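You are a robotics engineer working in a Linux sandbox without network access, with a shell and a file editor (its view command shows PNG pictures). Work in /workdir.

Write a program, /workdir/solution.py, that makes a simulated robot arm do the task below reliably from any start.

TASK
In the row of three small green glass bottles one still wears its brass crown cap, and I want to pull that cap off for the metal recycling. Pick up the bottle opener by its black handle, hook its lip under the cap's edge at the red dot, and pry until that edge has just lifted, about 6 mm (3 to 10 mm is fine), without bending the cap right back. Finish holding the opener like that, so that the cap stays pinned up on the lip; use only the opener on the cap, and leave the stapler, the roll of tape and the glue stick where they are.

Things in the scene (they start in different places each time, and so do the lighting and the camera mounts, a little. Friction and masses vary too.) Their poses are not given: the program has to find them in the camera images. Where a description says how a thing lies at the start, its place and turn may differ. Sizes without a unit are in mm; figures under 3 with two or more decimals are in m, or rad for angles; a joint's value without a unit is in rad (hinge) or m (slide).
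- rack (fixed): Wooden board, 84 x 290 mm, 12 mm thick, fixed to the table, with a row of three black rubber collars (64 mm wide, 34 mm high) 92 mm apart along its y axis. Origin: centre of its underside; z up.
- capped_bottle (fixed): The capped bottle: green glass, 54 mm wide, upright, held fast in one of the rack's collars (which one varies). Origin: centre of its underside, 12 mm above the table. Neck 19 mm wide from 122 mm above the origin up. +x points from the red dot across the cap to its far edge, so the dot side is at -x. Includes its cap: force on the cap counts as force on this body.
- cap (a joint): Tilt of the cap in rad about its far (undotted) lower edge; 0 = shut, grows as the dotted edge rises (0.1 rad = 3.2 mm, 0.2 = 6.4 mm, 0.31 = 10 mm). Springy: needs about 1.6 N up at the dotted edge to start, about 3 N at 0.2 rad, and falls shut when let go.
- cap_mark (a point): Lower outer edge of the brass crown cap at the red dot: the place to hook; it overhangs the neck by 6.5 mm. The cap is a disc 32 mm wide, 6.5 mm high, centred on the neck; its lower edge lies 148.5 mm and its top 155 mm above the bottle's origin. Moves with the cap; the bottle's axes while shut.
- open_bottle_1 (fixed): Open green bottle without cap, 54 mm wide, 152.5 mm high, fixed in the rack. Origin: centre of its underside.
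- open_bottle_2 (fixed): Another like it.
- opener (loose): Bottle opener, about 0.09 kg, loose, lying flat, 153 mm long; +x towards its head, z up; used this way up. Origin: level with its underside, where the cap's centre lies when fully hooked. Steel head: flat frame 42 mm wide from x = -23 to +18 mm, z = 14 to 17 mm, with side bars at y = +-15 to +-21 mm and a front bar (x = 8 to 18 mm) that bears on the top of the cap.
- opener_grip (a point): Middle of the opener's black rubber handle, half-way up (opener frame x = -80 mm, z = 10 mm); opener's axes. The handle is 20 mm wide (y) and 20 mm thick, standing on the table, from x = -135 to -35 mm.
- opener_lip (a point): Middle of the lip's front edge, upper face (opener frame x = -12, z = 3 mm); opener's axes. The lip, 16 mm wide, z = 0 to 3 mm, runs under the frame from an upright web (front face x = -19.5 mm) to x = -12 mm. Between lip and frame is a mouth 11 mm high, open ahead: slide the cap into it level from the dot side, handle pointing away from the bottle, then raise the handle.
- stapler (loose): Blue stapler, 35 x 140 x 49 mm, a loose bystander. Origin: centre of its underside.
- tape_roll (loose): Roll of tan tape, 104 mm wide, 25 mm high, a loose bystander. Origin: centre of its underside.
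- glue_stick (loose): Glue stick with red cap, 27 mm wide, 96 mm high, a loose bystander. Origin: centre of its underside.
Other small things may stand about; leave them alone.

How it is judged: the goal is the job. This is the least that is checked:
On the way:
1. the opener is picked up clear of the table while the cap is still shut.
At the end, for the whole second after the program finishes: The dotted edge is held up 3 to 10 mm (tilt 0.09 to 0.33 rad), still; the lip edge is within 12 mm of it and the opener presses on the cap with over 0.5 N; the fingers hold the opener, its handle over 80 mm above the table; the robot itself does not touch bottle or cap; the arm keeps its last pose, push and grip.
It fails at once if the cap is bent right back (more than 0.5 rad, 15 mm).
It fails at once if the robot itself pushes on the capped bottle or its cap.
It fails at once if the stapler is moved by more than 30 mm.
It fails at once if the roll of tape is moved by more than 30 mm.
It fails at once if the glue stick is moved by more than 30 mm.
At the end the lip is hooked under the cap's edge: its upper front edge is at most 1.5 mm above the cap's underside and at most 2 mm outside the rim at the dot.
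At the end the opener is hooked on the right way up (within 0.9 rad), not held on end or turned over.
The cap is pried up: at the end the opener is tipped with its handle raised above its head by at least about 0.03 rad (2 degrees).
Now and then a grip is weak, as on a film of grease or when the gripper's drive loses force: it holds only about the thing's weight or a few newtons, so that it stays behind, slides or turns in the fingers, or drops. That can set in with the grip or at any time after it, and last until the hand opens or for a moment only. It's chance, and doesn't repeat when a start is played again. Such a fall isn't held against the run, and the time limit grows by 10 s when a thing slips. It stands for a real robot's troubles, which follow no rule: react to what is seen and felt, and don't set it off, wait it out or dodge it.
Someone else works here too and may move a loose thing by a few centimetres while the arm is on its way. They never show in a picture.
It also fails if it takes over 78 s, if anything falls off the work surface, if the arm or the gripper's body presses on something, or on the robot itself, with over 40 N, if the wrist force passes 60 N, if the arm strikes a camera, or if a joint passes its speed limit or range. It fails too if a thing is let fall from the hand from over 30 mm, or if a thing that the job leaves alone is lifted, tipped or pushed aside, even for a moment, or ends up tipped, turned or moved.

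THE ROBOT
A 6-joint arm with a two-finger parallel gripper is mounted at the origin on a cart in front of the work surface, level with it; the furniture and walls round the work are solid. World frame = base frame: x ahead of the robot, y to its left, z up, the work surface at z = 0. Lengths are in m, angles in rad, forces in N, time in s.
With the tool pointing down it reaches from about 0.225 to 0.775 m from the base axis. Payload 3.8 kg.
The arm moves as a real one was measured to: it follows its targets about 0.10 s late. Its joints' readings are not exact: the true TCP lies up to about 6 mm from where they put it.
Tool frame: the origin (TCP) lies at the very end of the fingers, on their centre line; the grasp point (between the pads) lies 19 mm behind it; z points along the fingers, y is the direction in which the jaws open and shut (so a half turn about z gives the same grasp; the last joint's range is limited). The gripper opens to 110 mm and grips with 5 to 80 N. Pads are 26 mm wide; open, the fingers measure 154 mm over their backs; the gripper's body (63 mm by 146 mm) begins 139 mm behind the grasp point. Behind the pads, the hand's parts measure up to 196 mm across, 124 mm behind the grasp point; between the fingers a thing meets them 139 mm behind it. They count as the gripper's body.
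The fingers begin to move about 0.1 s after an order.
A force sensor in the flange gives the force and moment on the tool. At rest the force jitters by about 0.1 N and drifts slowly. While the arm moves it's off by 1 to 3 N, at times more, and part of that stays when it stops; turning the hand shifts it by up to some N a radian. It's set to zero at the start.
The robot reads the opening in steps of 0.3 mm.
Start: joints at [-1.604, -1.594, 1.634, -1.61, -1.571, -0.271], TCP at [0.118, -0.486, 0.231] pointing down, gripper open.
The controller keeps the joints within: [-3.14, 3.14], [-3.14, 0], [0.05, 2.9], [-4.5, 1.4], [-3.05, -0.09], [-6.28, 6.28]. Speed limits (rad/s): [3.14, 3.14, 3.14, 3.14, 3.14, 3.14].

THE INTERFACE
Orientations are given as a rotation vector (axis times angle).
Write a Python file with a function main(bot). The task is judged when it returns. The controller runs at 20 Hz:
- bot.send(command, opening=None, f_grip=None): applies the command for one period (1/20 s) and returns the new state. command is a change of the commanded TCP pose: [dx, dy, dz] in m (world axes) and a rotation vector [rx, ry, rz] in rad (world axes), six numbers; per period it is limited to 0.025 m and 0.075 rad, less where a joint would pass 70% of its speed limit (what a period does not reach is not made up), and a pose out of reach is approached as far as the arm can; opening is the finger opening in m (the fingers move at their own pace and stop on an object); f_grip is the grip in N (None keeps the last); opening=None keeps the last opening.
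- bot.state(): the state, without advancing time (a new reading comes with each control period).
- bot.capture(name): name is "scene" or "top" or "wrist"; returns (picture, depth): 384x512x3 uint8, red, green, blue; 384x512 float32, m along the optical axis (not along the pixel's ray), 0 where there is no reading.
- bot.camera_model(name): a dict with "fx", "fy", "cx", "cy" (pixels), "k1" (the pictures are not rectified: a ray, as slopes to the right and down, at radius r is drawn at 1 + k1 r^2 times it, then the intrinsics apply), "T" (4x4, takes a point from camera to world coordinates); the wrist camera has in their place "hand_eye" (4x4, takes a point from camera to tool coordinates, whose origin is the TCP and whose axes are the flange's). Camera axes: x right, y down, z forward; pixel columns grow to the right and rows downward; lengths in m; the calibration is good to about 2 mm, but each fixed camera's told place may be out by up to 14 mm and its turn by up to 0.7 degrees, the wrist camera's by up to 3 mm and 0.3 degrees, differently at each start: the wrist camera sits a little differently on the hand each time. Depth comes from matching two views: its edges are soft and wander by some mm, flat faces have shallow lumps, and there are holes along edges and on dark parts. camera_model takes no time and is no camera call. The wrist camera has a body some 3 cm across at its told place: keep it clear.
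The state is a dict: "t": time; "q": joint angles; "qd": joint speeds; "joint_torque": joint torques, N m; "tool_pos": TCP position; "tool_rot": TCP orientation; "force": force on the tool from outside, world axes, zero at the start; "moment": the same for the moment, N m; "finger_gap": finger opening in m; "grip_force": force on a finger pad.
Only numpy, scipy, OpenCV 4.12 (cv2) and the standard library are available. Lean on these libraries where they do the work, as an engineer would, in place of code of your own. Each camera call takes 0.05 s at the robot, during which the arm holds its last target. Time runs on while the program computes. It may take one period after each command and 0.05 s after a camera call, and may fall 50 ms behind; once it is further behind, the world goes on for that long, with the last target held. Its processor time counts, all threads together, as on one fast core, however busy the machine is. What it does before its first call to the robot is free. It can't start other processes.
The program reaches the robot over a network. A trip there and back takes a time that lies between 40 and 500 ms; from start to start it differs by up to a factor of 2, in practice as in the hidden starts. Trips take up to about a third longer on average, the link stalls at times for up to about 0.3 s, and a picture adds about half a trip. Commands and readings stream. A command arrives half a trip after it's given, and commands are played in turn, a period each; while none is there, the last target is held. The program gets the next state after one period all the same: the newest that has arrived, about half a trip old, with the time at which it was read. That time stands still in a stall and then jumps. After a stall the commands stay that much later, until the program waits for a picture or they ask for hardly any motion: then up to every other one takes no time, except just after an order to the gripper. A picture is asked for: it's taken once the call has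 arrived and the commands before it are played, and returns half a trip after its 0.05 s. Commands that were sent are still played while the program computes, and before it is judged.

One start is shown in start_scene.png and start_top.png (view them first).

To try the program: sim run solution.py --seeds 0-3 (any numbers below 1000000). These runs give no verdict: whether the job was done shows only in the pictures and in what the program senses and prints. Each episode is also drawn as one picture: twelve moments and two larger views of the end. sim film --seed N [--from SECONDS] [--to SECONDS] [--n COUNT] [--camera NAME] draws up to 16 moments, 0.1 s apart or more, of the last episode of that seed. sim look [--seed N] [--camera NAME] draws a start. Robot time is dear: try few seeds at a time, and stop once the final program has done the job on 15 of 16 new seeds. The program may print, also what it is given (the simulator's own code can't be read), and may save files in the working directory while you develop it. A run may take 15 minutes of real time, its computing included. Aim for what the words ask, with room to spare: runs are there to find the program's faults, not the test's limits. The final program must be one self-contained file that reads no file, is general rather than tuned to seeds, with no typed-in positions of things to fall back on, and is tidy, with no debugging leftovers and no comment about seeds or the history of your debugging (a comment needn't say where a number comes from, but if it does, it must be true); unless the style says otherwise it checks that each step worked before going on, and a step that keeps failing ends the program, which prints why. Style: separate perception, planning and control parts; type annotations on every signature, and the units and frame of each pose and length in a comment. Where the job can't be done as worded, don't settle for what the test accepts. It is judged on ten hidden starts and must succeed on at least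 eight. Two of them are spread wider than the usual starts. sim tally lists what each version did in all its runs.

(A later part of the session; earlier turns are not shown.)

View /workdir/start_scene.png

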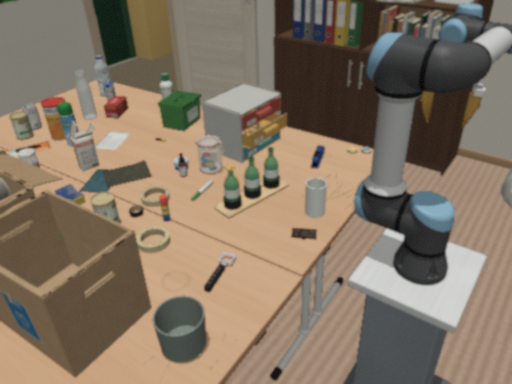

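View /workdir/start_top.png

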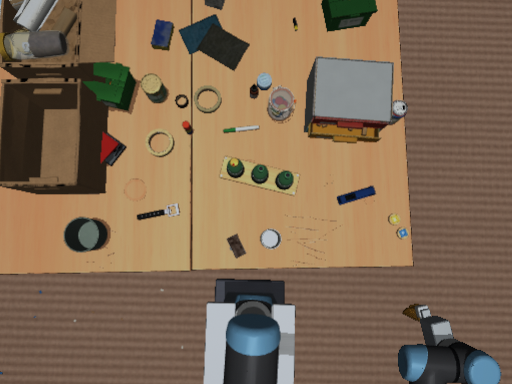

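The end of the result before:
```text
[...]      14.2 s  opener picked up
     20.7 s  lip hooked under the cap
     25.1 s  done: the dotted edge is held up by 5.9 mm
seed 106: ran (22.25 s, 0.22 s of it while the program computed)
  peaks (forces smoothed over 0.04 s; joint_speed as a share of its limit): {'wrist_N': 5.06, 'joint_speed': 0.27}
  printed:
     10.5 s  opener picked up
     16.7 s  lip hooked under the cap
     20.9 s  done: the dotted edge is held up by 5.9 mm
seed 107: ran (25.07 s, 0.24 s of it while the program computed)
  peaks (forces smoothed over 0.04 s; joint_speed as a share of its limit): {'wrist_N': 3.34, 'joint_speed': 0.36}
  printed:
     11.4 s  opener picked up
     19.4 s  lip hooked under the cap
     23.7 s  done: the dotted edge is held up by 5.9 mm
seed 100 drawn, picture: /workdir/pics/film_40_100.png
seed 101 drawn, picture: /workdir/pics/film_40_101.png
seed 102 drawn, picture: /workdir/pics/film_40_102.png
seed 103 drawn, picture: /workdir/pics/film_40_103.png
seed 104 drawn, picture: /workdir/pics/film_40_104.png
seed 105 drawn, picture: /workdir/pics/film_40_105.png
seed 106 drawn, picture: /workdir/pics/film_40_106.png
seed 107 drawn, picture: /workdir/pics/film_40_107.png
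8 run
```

```bash
cd /workdir; sim film --seed 101 --from 11 --to 15.5 --n 16 --camera wrist; sim film --seed 102 --from 10.5 --to 15 --n 16 --camera wrist; sim tally
```

View /workdir/pics/film_40_101.png

```text
picture: /workdir/pics/part_1_101.png
picture: /workdir/pics/part_2_102.png
version 1, dev/grab.py: 4 runs, on seeds 0-3; peak wrist force 0 N, highest fall 0 mm, largest shift of a thing to be left alone 0 mm
version 2, dev/e1.py: 2 runs, on seeds 0-1; peak wrist force 3 N, highest fall 0 mm, largest shift of a thing to be left alone 0 mm
version 3, dev/run.py: 2 runs, on seeds 0-1; peak wrist force 4 N, highest fall 0 mm, largest shift of a thing to be left alone 0 mm
version 4, dev/run.py: 4 runs, on seeds 2-5; peak wrist force 5 N, highest fall 0 mm, largest shift of a thing to be left alone 0 mm
version 5, dev/run.py: 8 runs, on seeds 6-13; peak wrist force 6 N, highest fall 0 mm, largest shift of a thing to be left alone 0 mm
version 6, dev/run_drop.py: 6 runs, on seeds 20-25; peak wrist force 6 N, highest fall 179 mm, largest shift of a thing to be left alone 89 mm
version 7, dev/run_drop.py: 4 runs, on seeds 20-21,23,25; peak wrist force 6 N, highest fall 90 mm, largest shift of a thing to be left alone 0 mm
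version 8, dev/run_drop.py: 2 runs, on seeds 21,23; peak wrist force 6 N, highest fall 146 mm, largest shift of a thing to be left alone 0 mm
version 9, solution.py as it stands: 8 runs, on seeds 100-107; peak wrist force 5 N, highest fall 96 mm, largest shift of a thing to be left alone 0 mm
```

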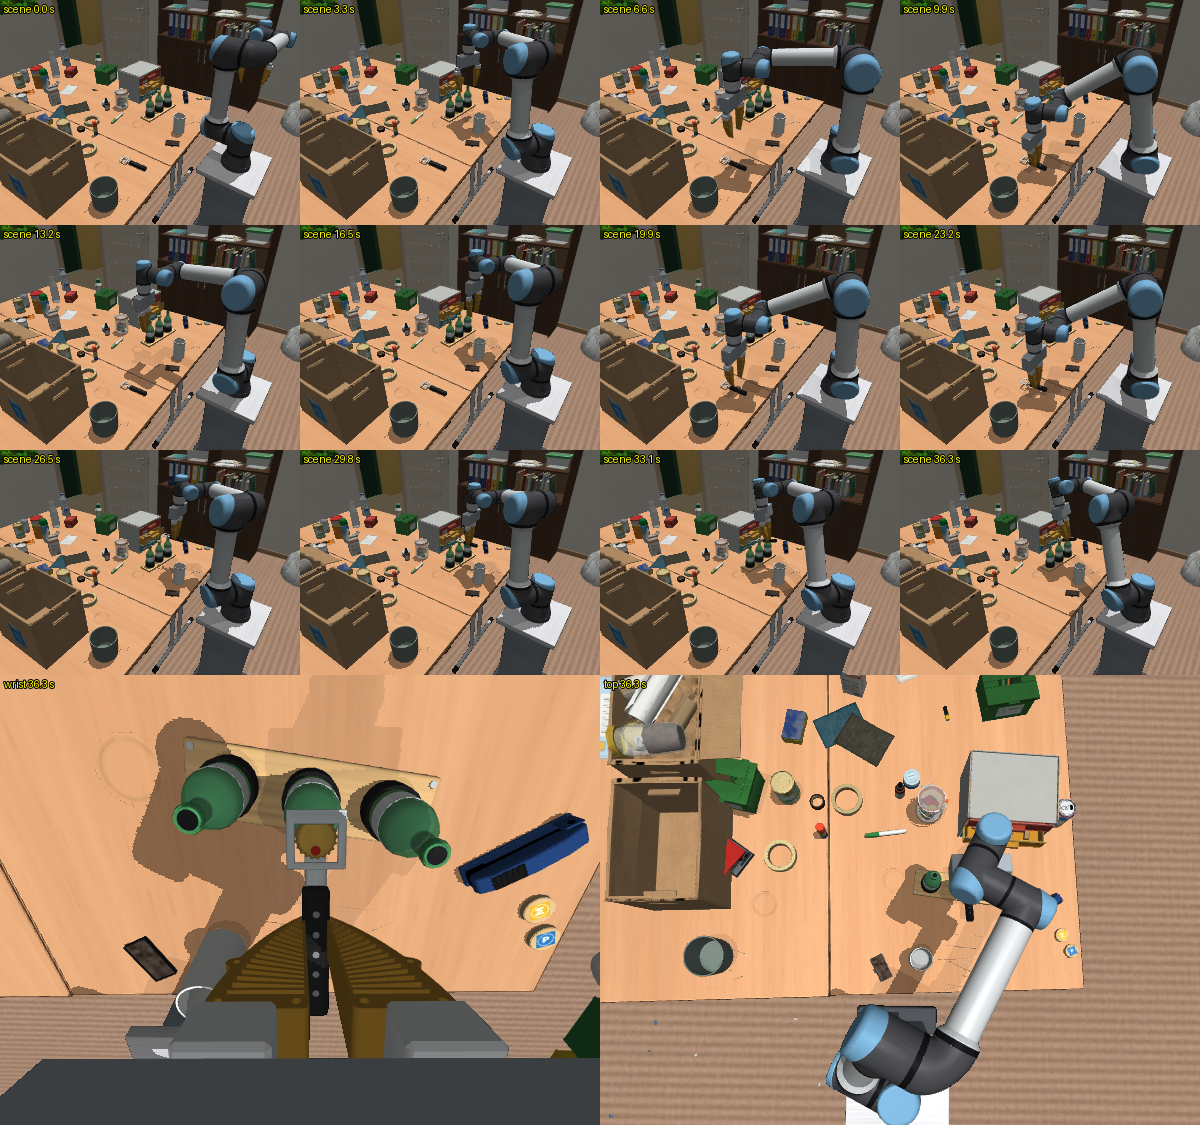

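View /workdir/pics/part_1_101.png

View /workdir/pics/part_2_102.png

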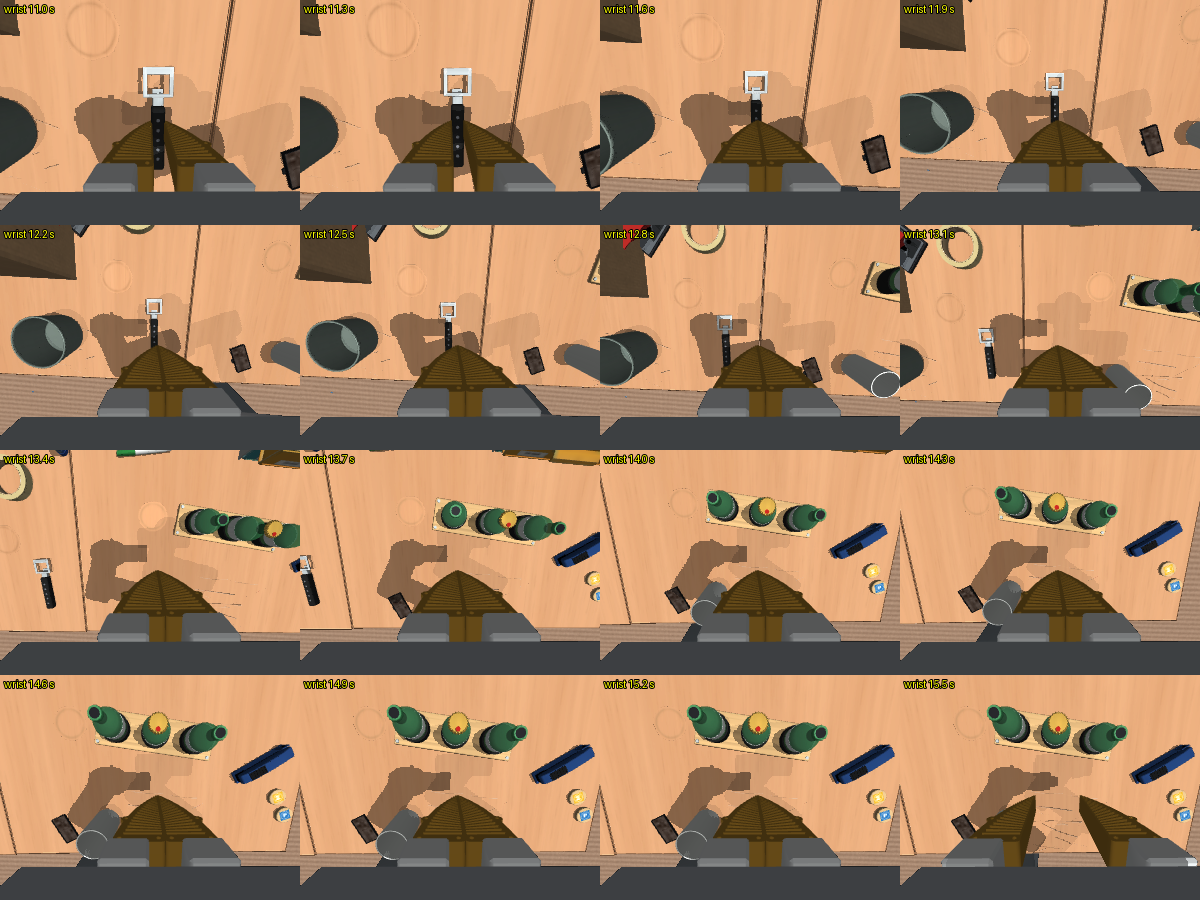

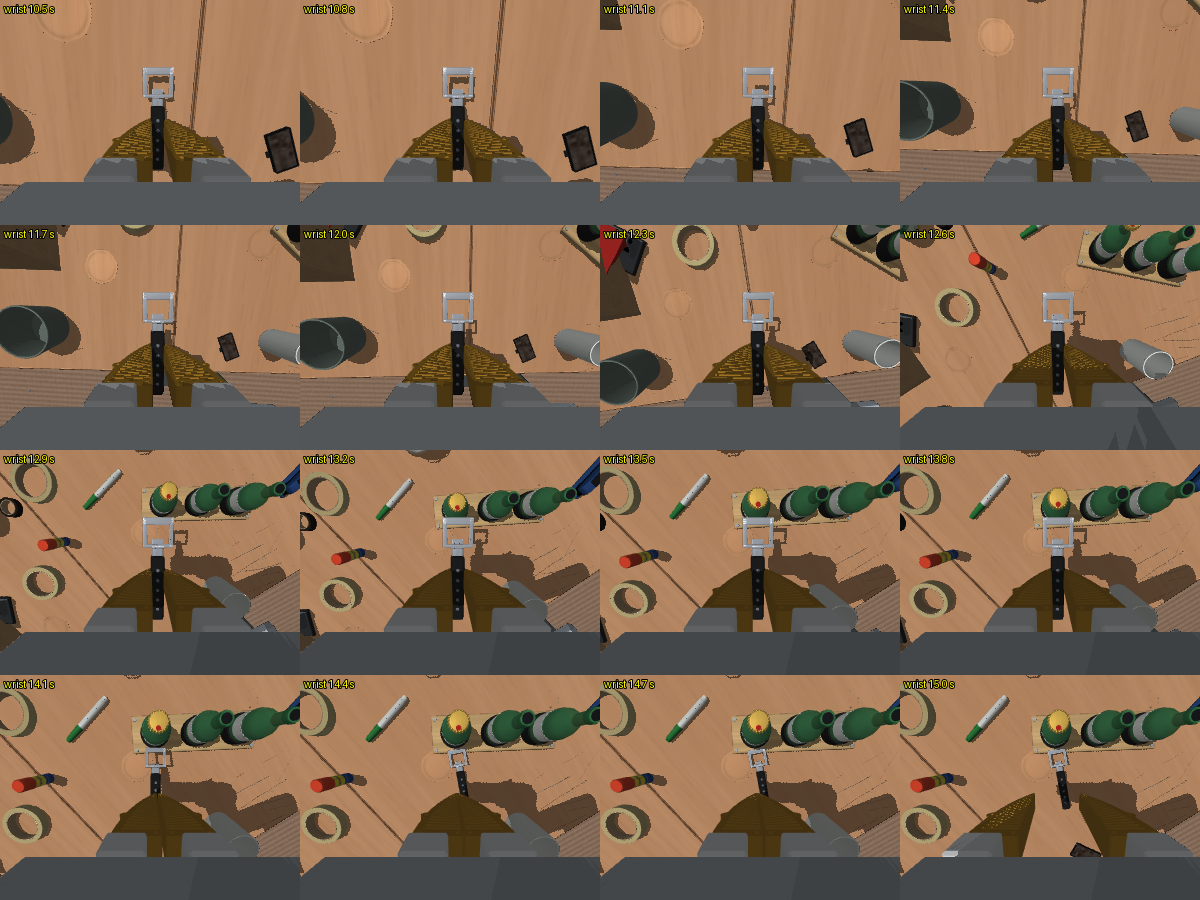

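```bash
cd /workdir; sim run solution.py --seeds 108-115; sim tally | tail -2; python3 - <<'E'
import cv2,glob,numpy as np
ims=[]
for s in range(100,116):
    f=sorted(glob.glob(f'/workdir/pics/film_*_{s}.png'))[-1]; im=cv2.imread(f)[675:,:600]
    c=cv2.resize(im[100:230,250:380],None,fx=3,fy=3,interpolation=cv2.INTER_CUBIC); cv2.putText(c,str(s),(5,25),0,0.8,(0,255,255),2); ims.append(c)
cv2.imwrite('/workdir/v.png',np.vstack([np.hstack(ims[i:i+4]) for i in range(0,16,4)]))
E
```

View /workdir/v.png

```text
seed 108: ran (24.67 s, 0.29 s of it while the program computed)
  peaks (forces smoothed over 0.04 s; joint_speed as a share of its limit): {'wrist_N': 2.67, 'joint_speed': 0.38}; upsets: ['opener was moved 27 mm at 5.9 s']
  printed:
     11.4 s  opener picked up
     19.0 s  lip hooked under the cap
     23.3 s  done: the dotted edge is held up by 6.1 mm
seed 109: ran (20.82 s, 0.24 s of it while the program computed)
  peaks (forces smoothed over 0.04 s; joint_speed as a share of its limit): {'wrist_N': 3.73, 'joint_speed': 0.29}
  printed:
      9.7 s  opener picked up
     15.3 s  lip hooked under the cap
     19.4 s  done: the dotted edge is held up by 5.9 mm
seed 110: ran (35.01 s, 0.39 s of it while the program computed)
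  peaks (forces smoothed over 0.04 s; joint_speed as a share of its limit): {'wrist_N': 2.67, 'joint_speed': 0.46}
  printed:
     10.0 s  the opener is no longer where it was in the hand
     16.7 s  the opener is no longer where it was in the hand
     23.3 s  opener picked up
     29.2 s  lip hooked under the cap
     33.6 s  done: the dotted edge is held up by 5.8 mm
seed 111: ran (21.32 s, 0.29 s of it while the program computed)
  peaks (forces smoothed over 0.04 s; joint_speed as a share of its limit): {'wrist_N': 5.21, 'joint_speed': 0.31}
  printed:
      9.8 s  opener picked up
     15.7 s  lip hooked under the cap
     20.0 s  done: the dotted edge is held up by 5.9 mm
seed 112: ran (26.51 s, 0.29 s of it while the program computed)
  peaks (forces smoothed over 0.04 s; joint_speed as a share of its limit): {'wrist_N': 3.27, 'joint_speed': 0.4}
  printed:
     12.7 s  opener picked up
     20.5 s  lip hooked under the cap
     25.1 s  done: the dotted edge is held up by 5.9 mm
seed 113: ran (22.52 s, 0.28 s of it while the program computed)
  peaks (forces smoothed over 0.04 s; joint_speed as a share of its limit): {'wrist_N': 3.85, 'joint_speed': 0.26}
  printed:
     10.1 s  opener picked up
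     16.9 s  lip hooked under the cap
     21.1 s  done: the dotted edge is held up by 5.8 mm
seed 114: ran (23.77 s, 0.27 s of it while the program computed)
  peaks (forces smoothed over 0.04 s; joint_speed as a share of its limit): {'wrist_N': 2.98, 'joint_speed': 0.55}
  printed:
     10.9 s  opener picked up
     18.3 s  lip hooked under the cap
     22.4 s  done: the dotted edge is held up by 5.8 mm
seed 115: ran (22.12 s, 0.28 s of it while the program computed)
  peaks (forces smoothed over 0.04 s; joint_speed as a share of its limit): {'wrist_N': 4.14, 'joint_speed': 0.53}
  printed:
     10.3 s  opener picked up
     16.6 s  lip hooked under the cap
     20.8 s  done: the dotted edge is held up by 6.2 mm
seed 108 drawn, picture: /workdir/pics/film_48_108.png
seed 109 drawn, picture: /workdir/pics/film_48_109.png
seed 110 drawn, picture: /workdir/pics/film_48_110.png
seed 111 drawn, picture: /workdir/pics/film_48_111.png
seed 112 drawn, picture: /workdir/pics/film_48_112.png
seed 113 drawn, picture: /workdir/pics/film_48_113.png
seed 114 drawn, picture: /workdir/pics/film_48_114.png
seed 115 drawn, picture: /workdir/pics/film_48_115.png
8 run
version 8, dev/run_drop.py: 2 runs, on seeds 21,23; peak wrist force 6 N, highest fall 146 mm, largest shift of a thing to be left alone 0 mm
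version 9, solution.py as it stands: 16 runs, on seeds 100-115; peak wrist force 5 N, highest fall 96 mm, largest shift of a thing to be left alone 0 mm
```

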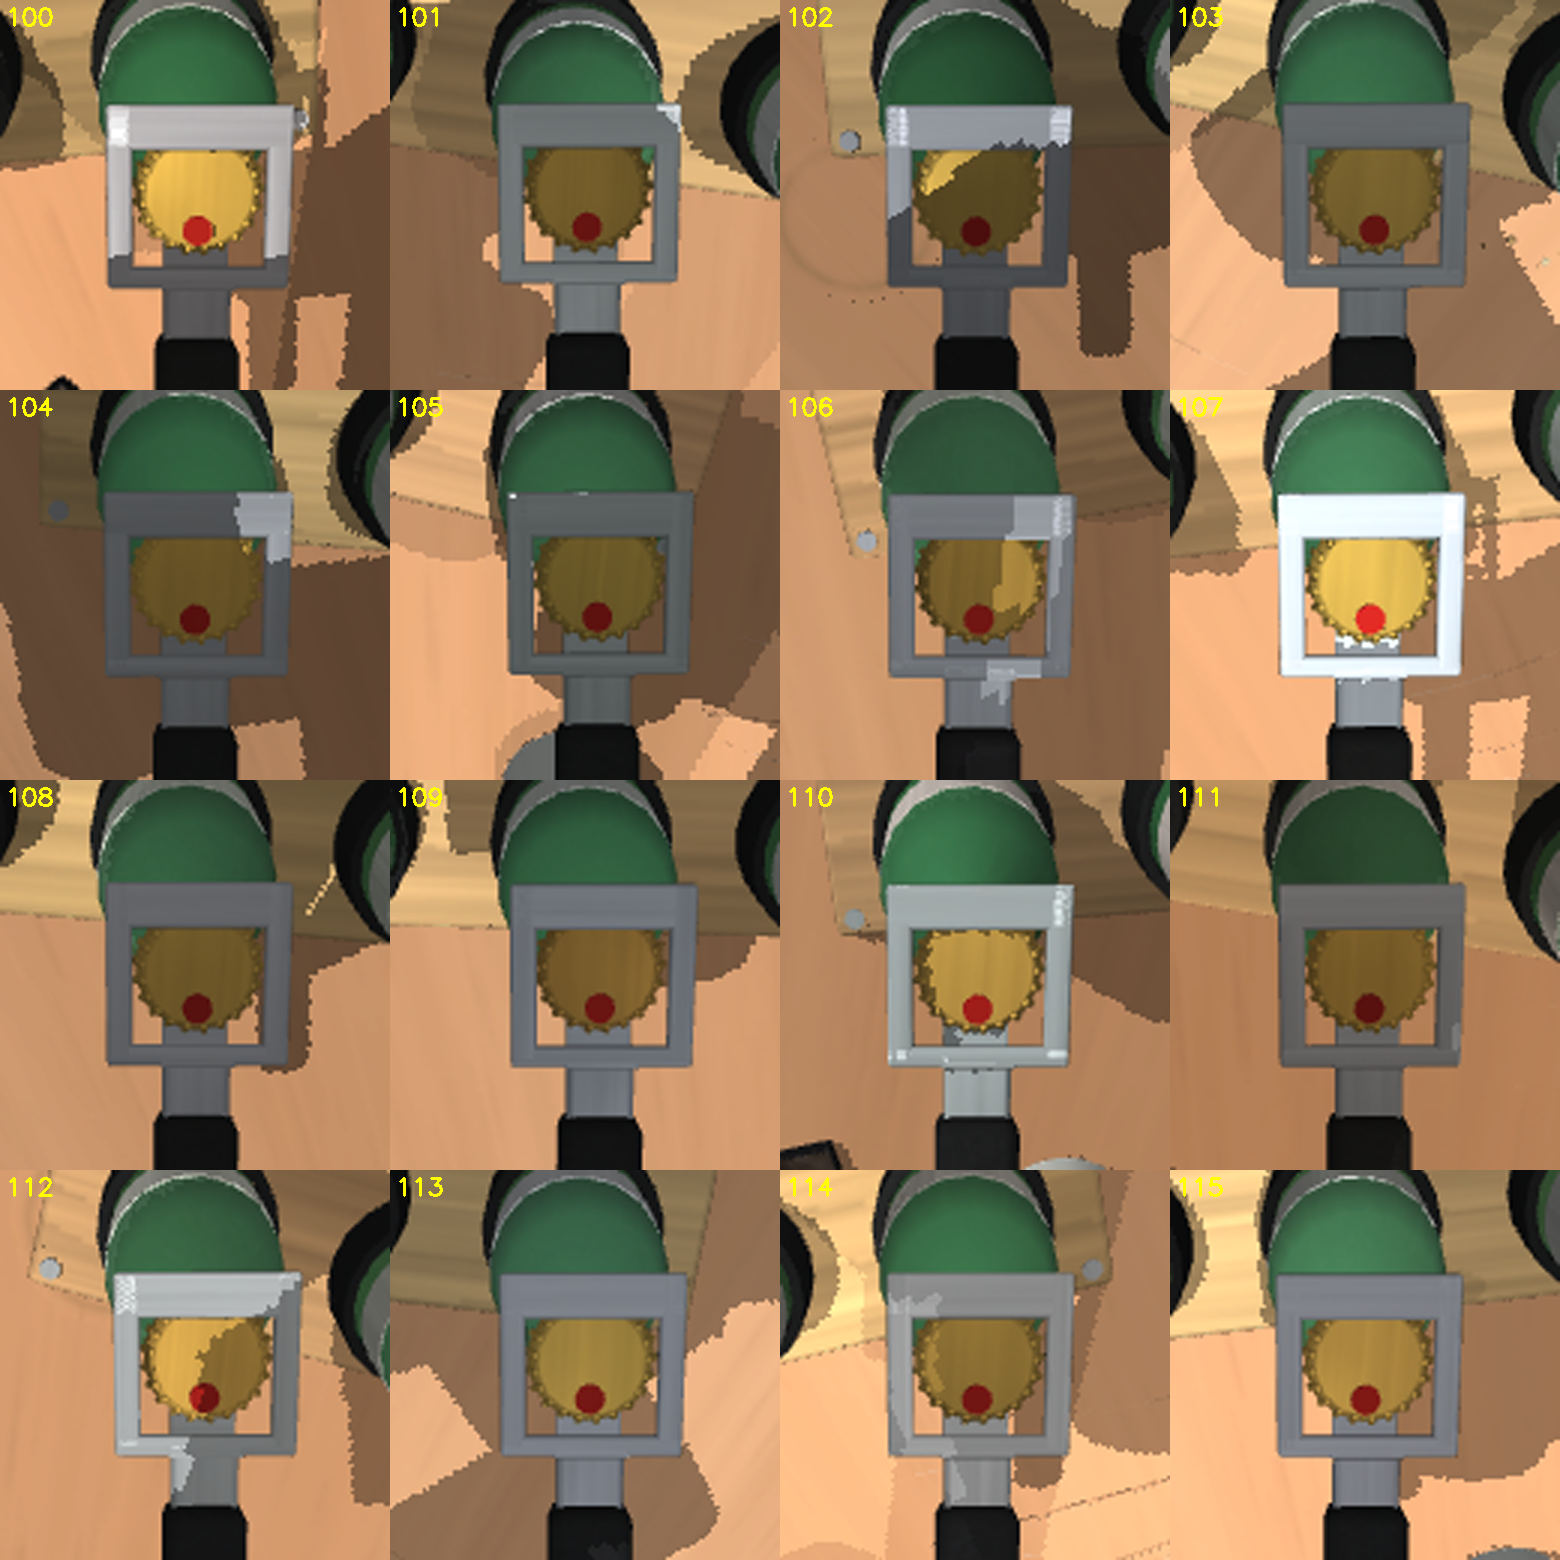

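```bash
cd /workdir; sim film --seed 110 --from 8.5 --to 17 --n 16 --camera wrist; grep -n -i -E "seed|debug|open\(|pickle|lambda" solution.py; wc -l solution.py
```

View /workdir/pics/part_3_110.png

```text
picture: /workdir/pics/part_3_110.png
350:        seed = np.unravel_index(np.argmax(room), room.shape)
351:        if not 0.7 * CAP_RADIUS < room[seed] * step < 1.2 * CAP_RADIUS:
353:        distance = norm(grid - grid[seed], axis=-1)
898 solution.py
```

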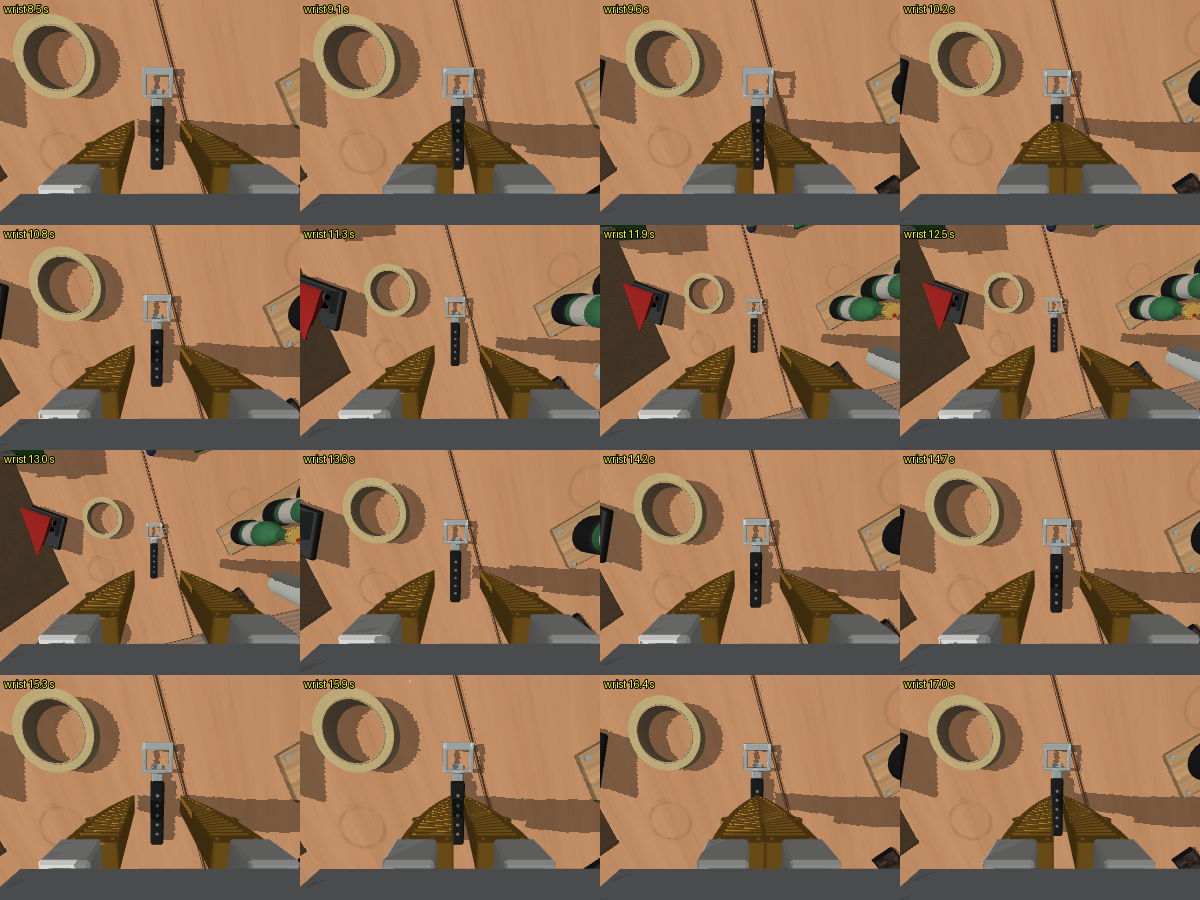

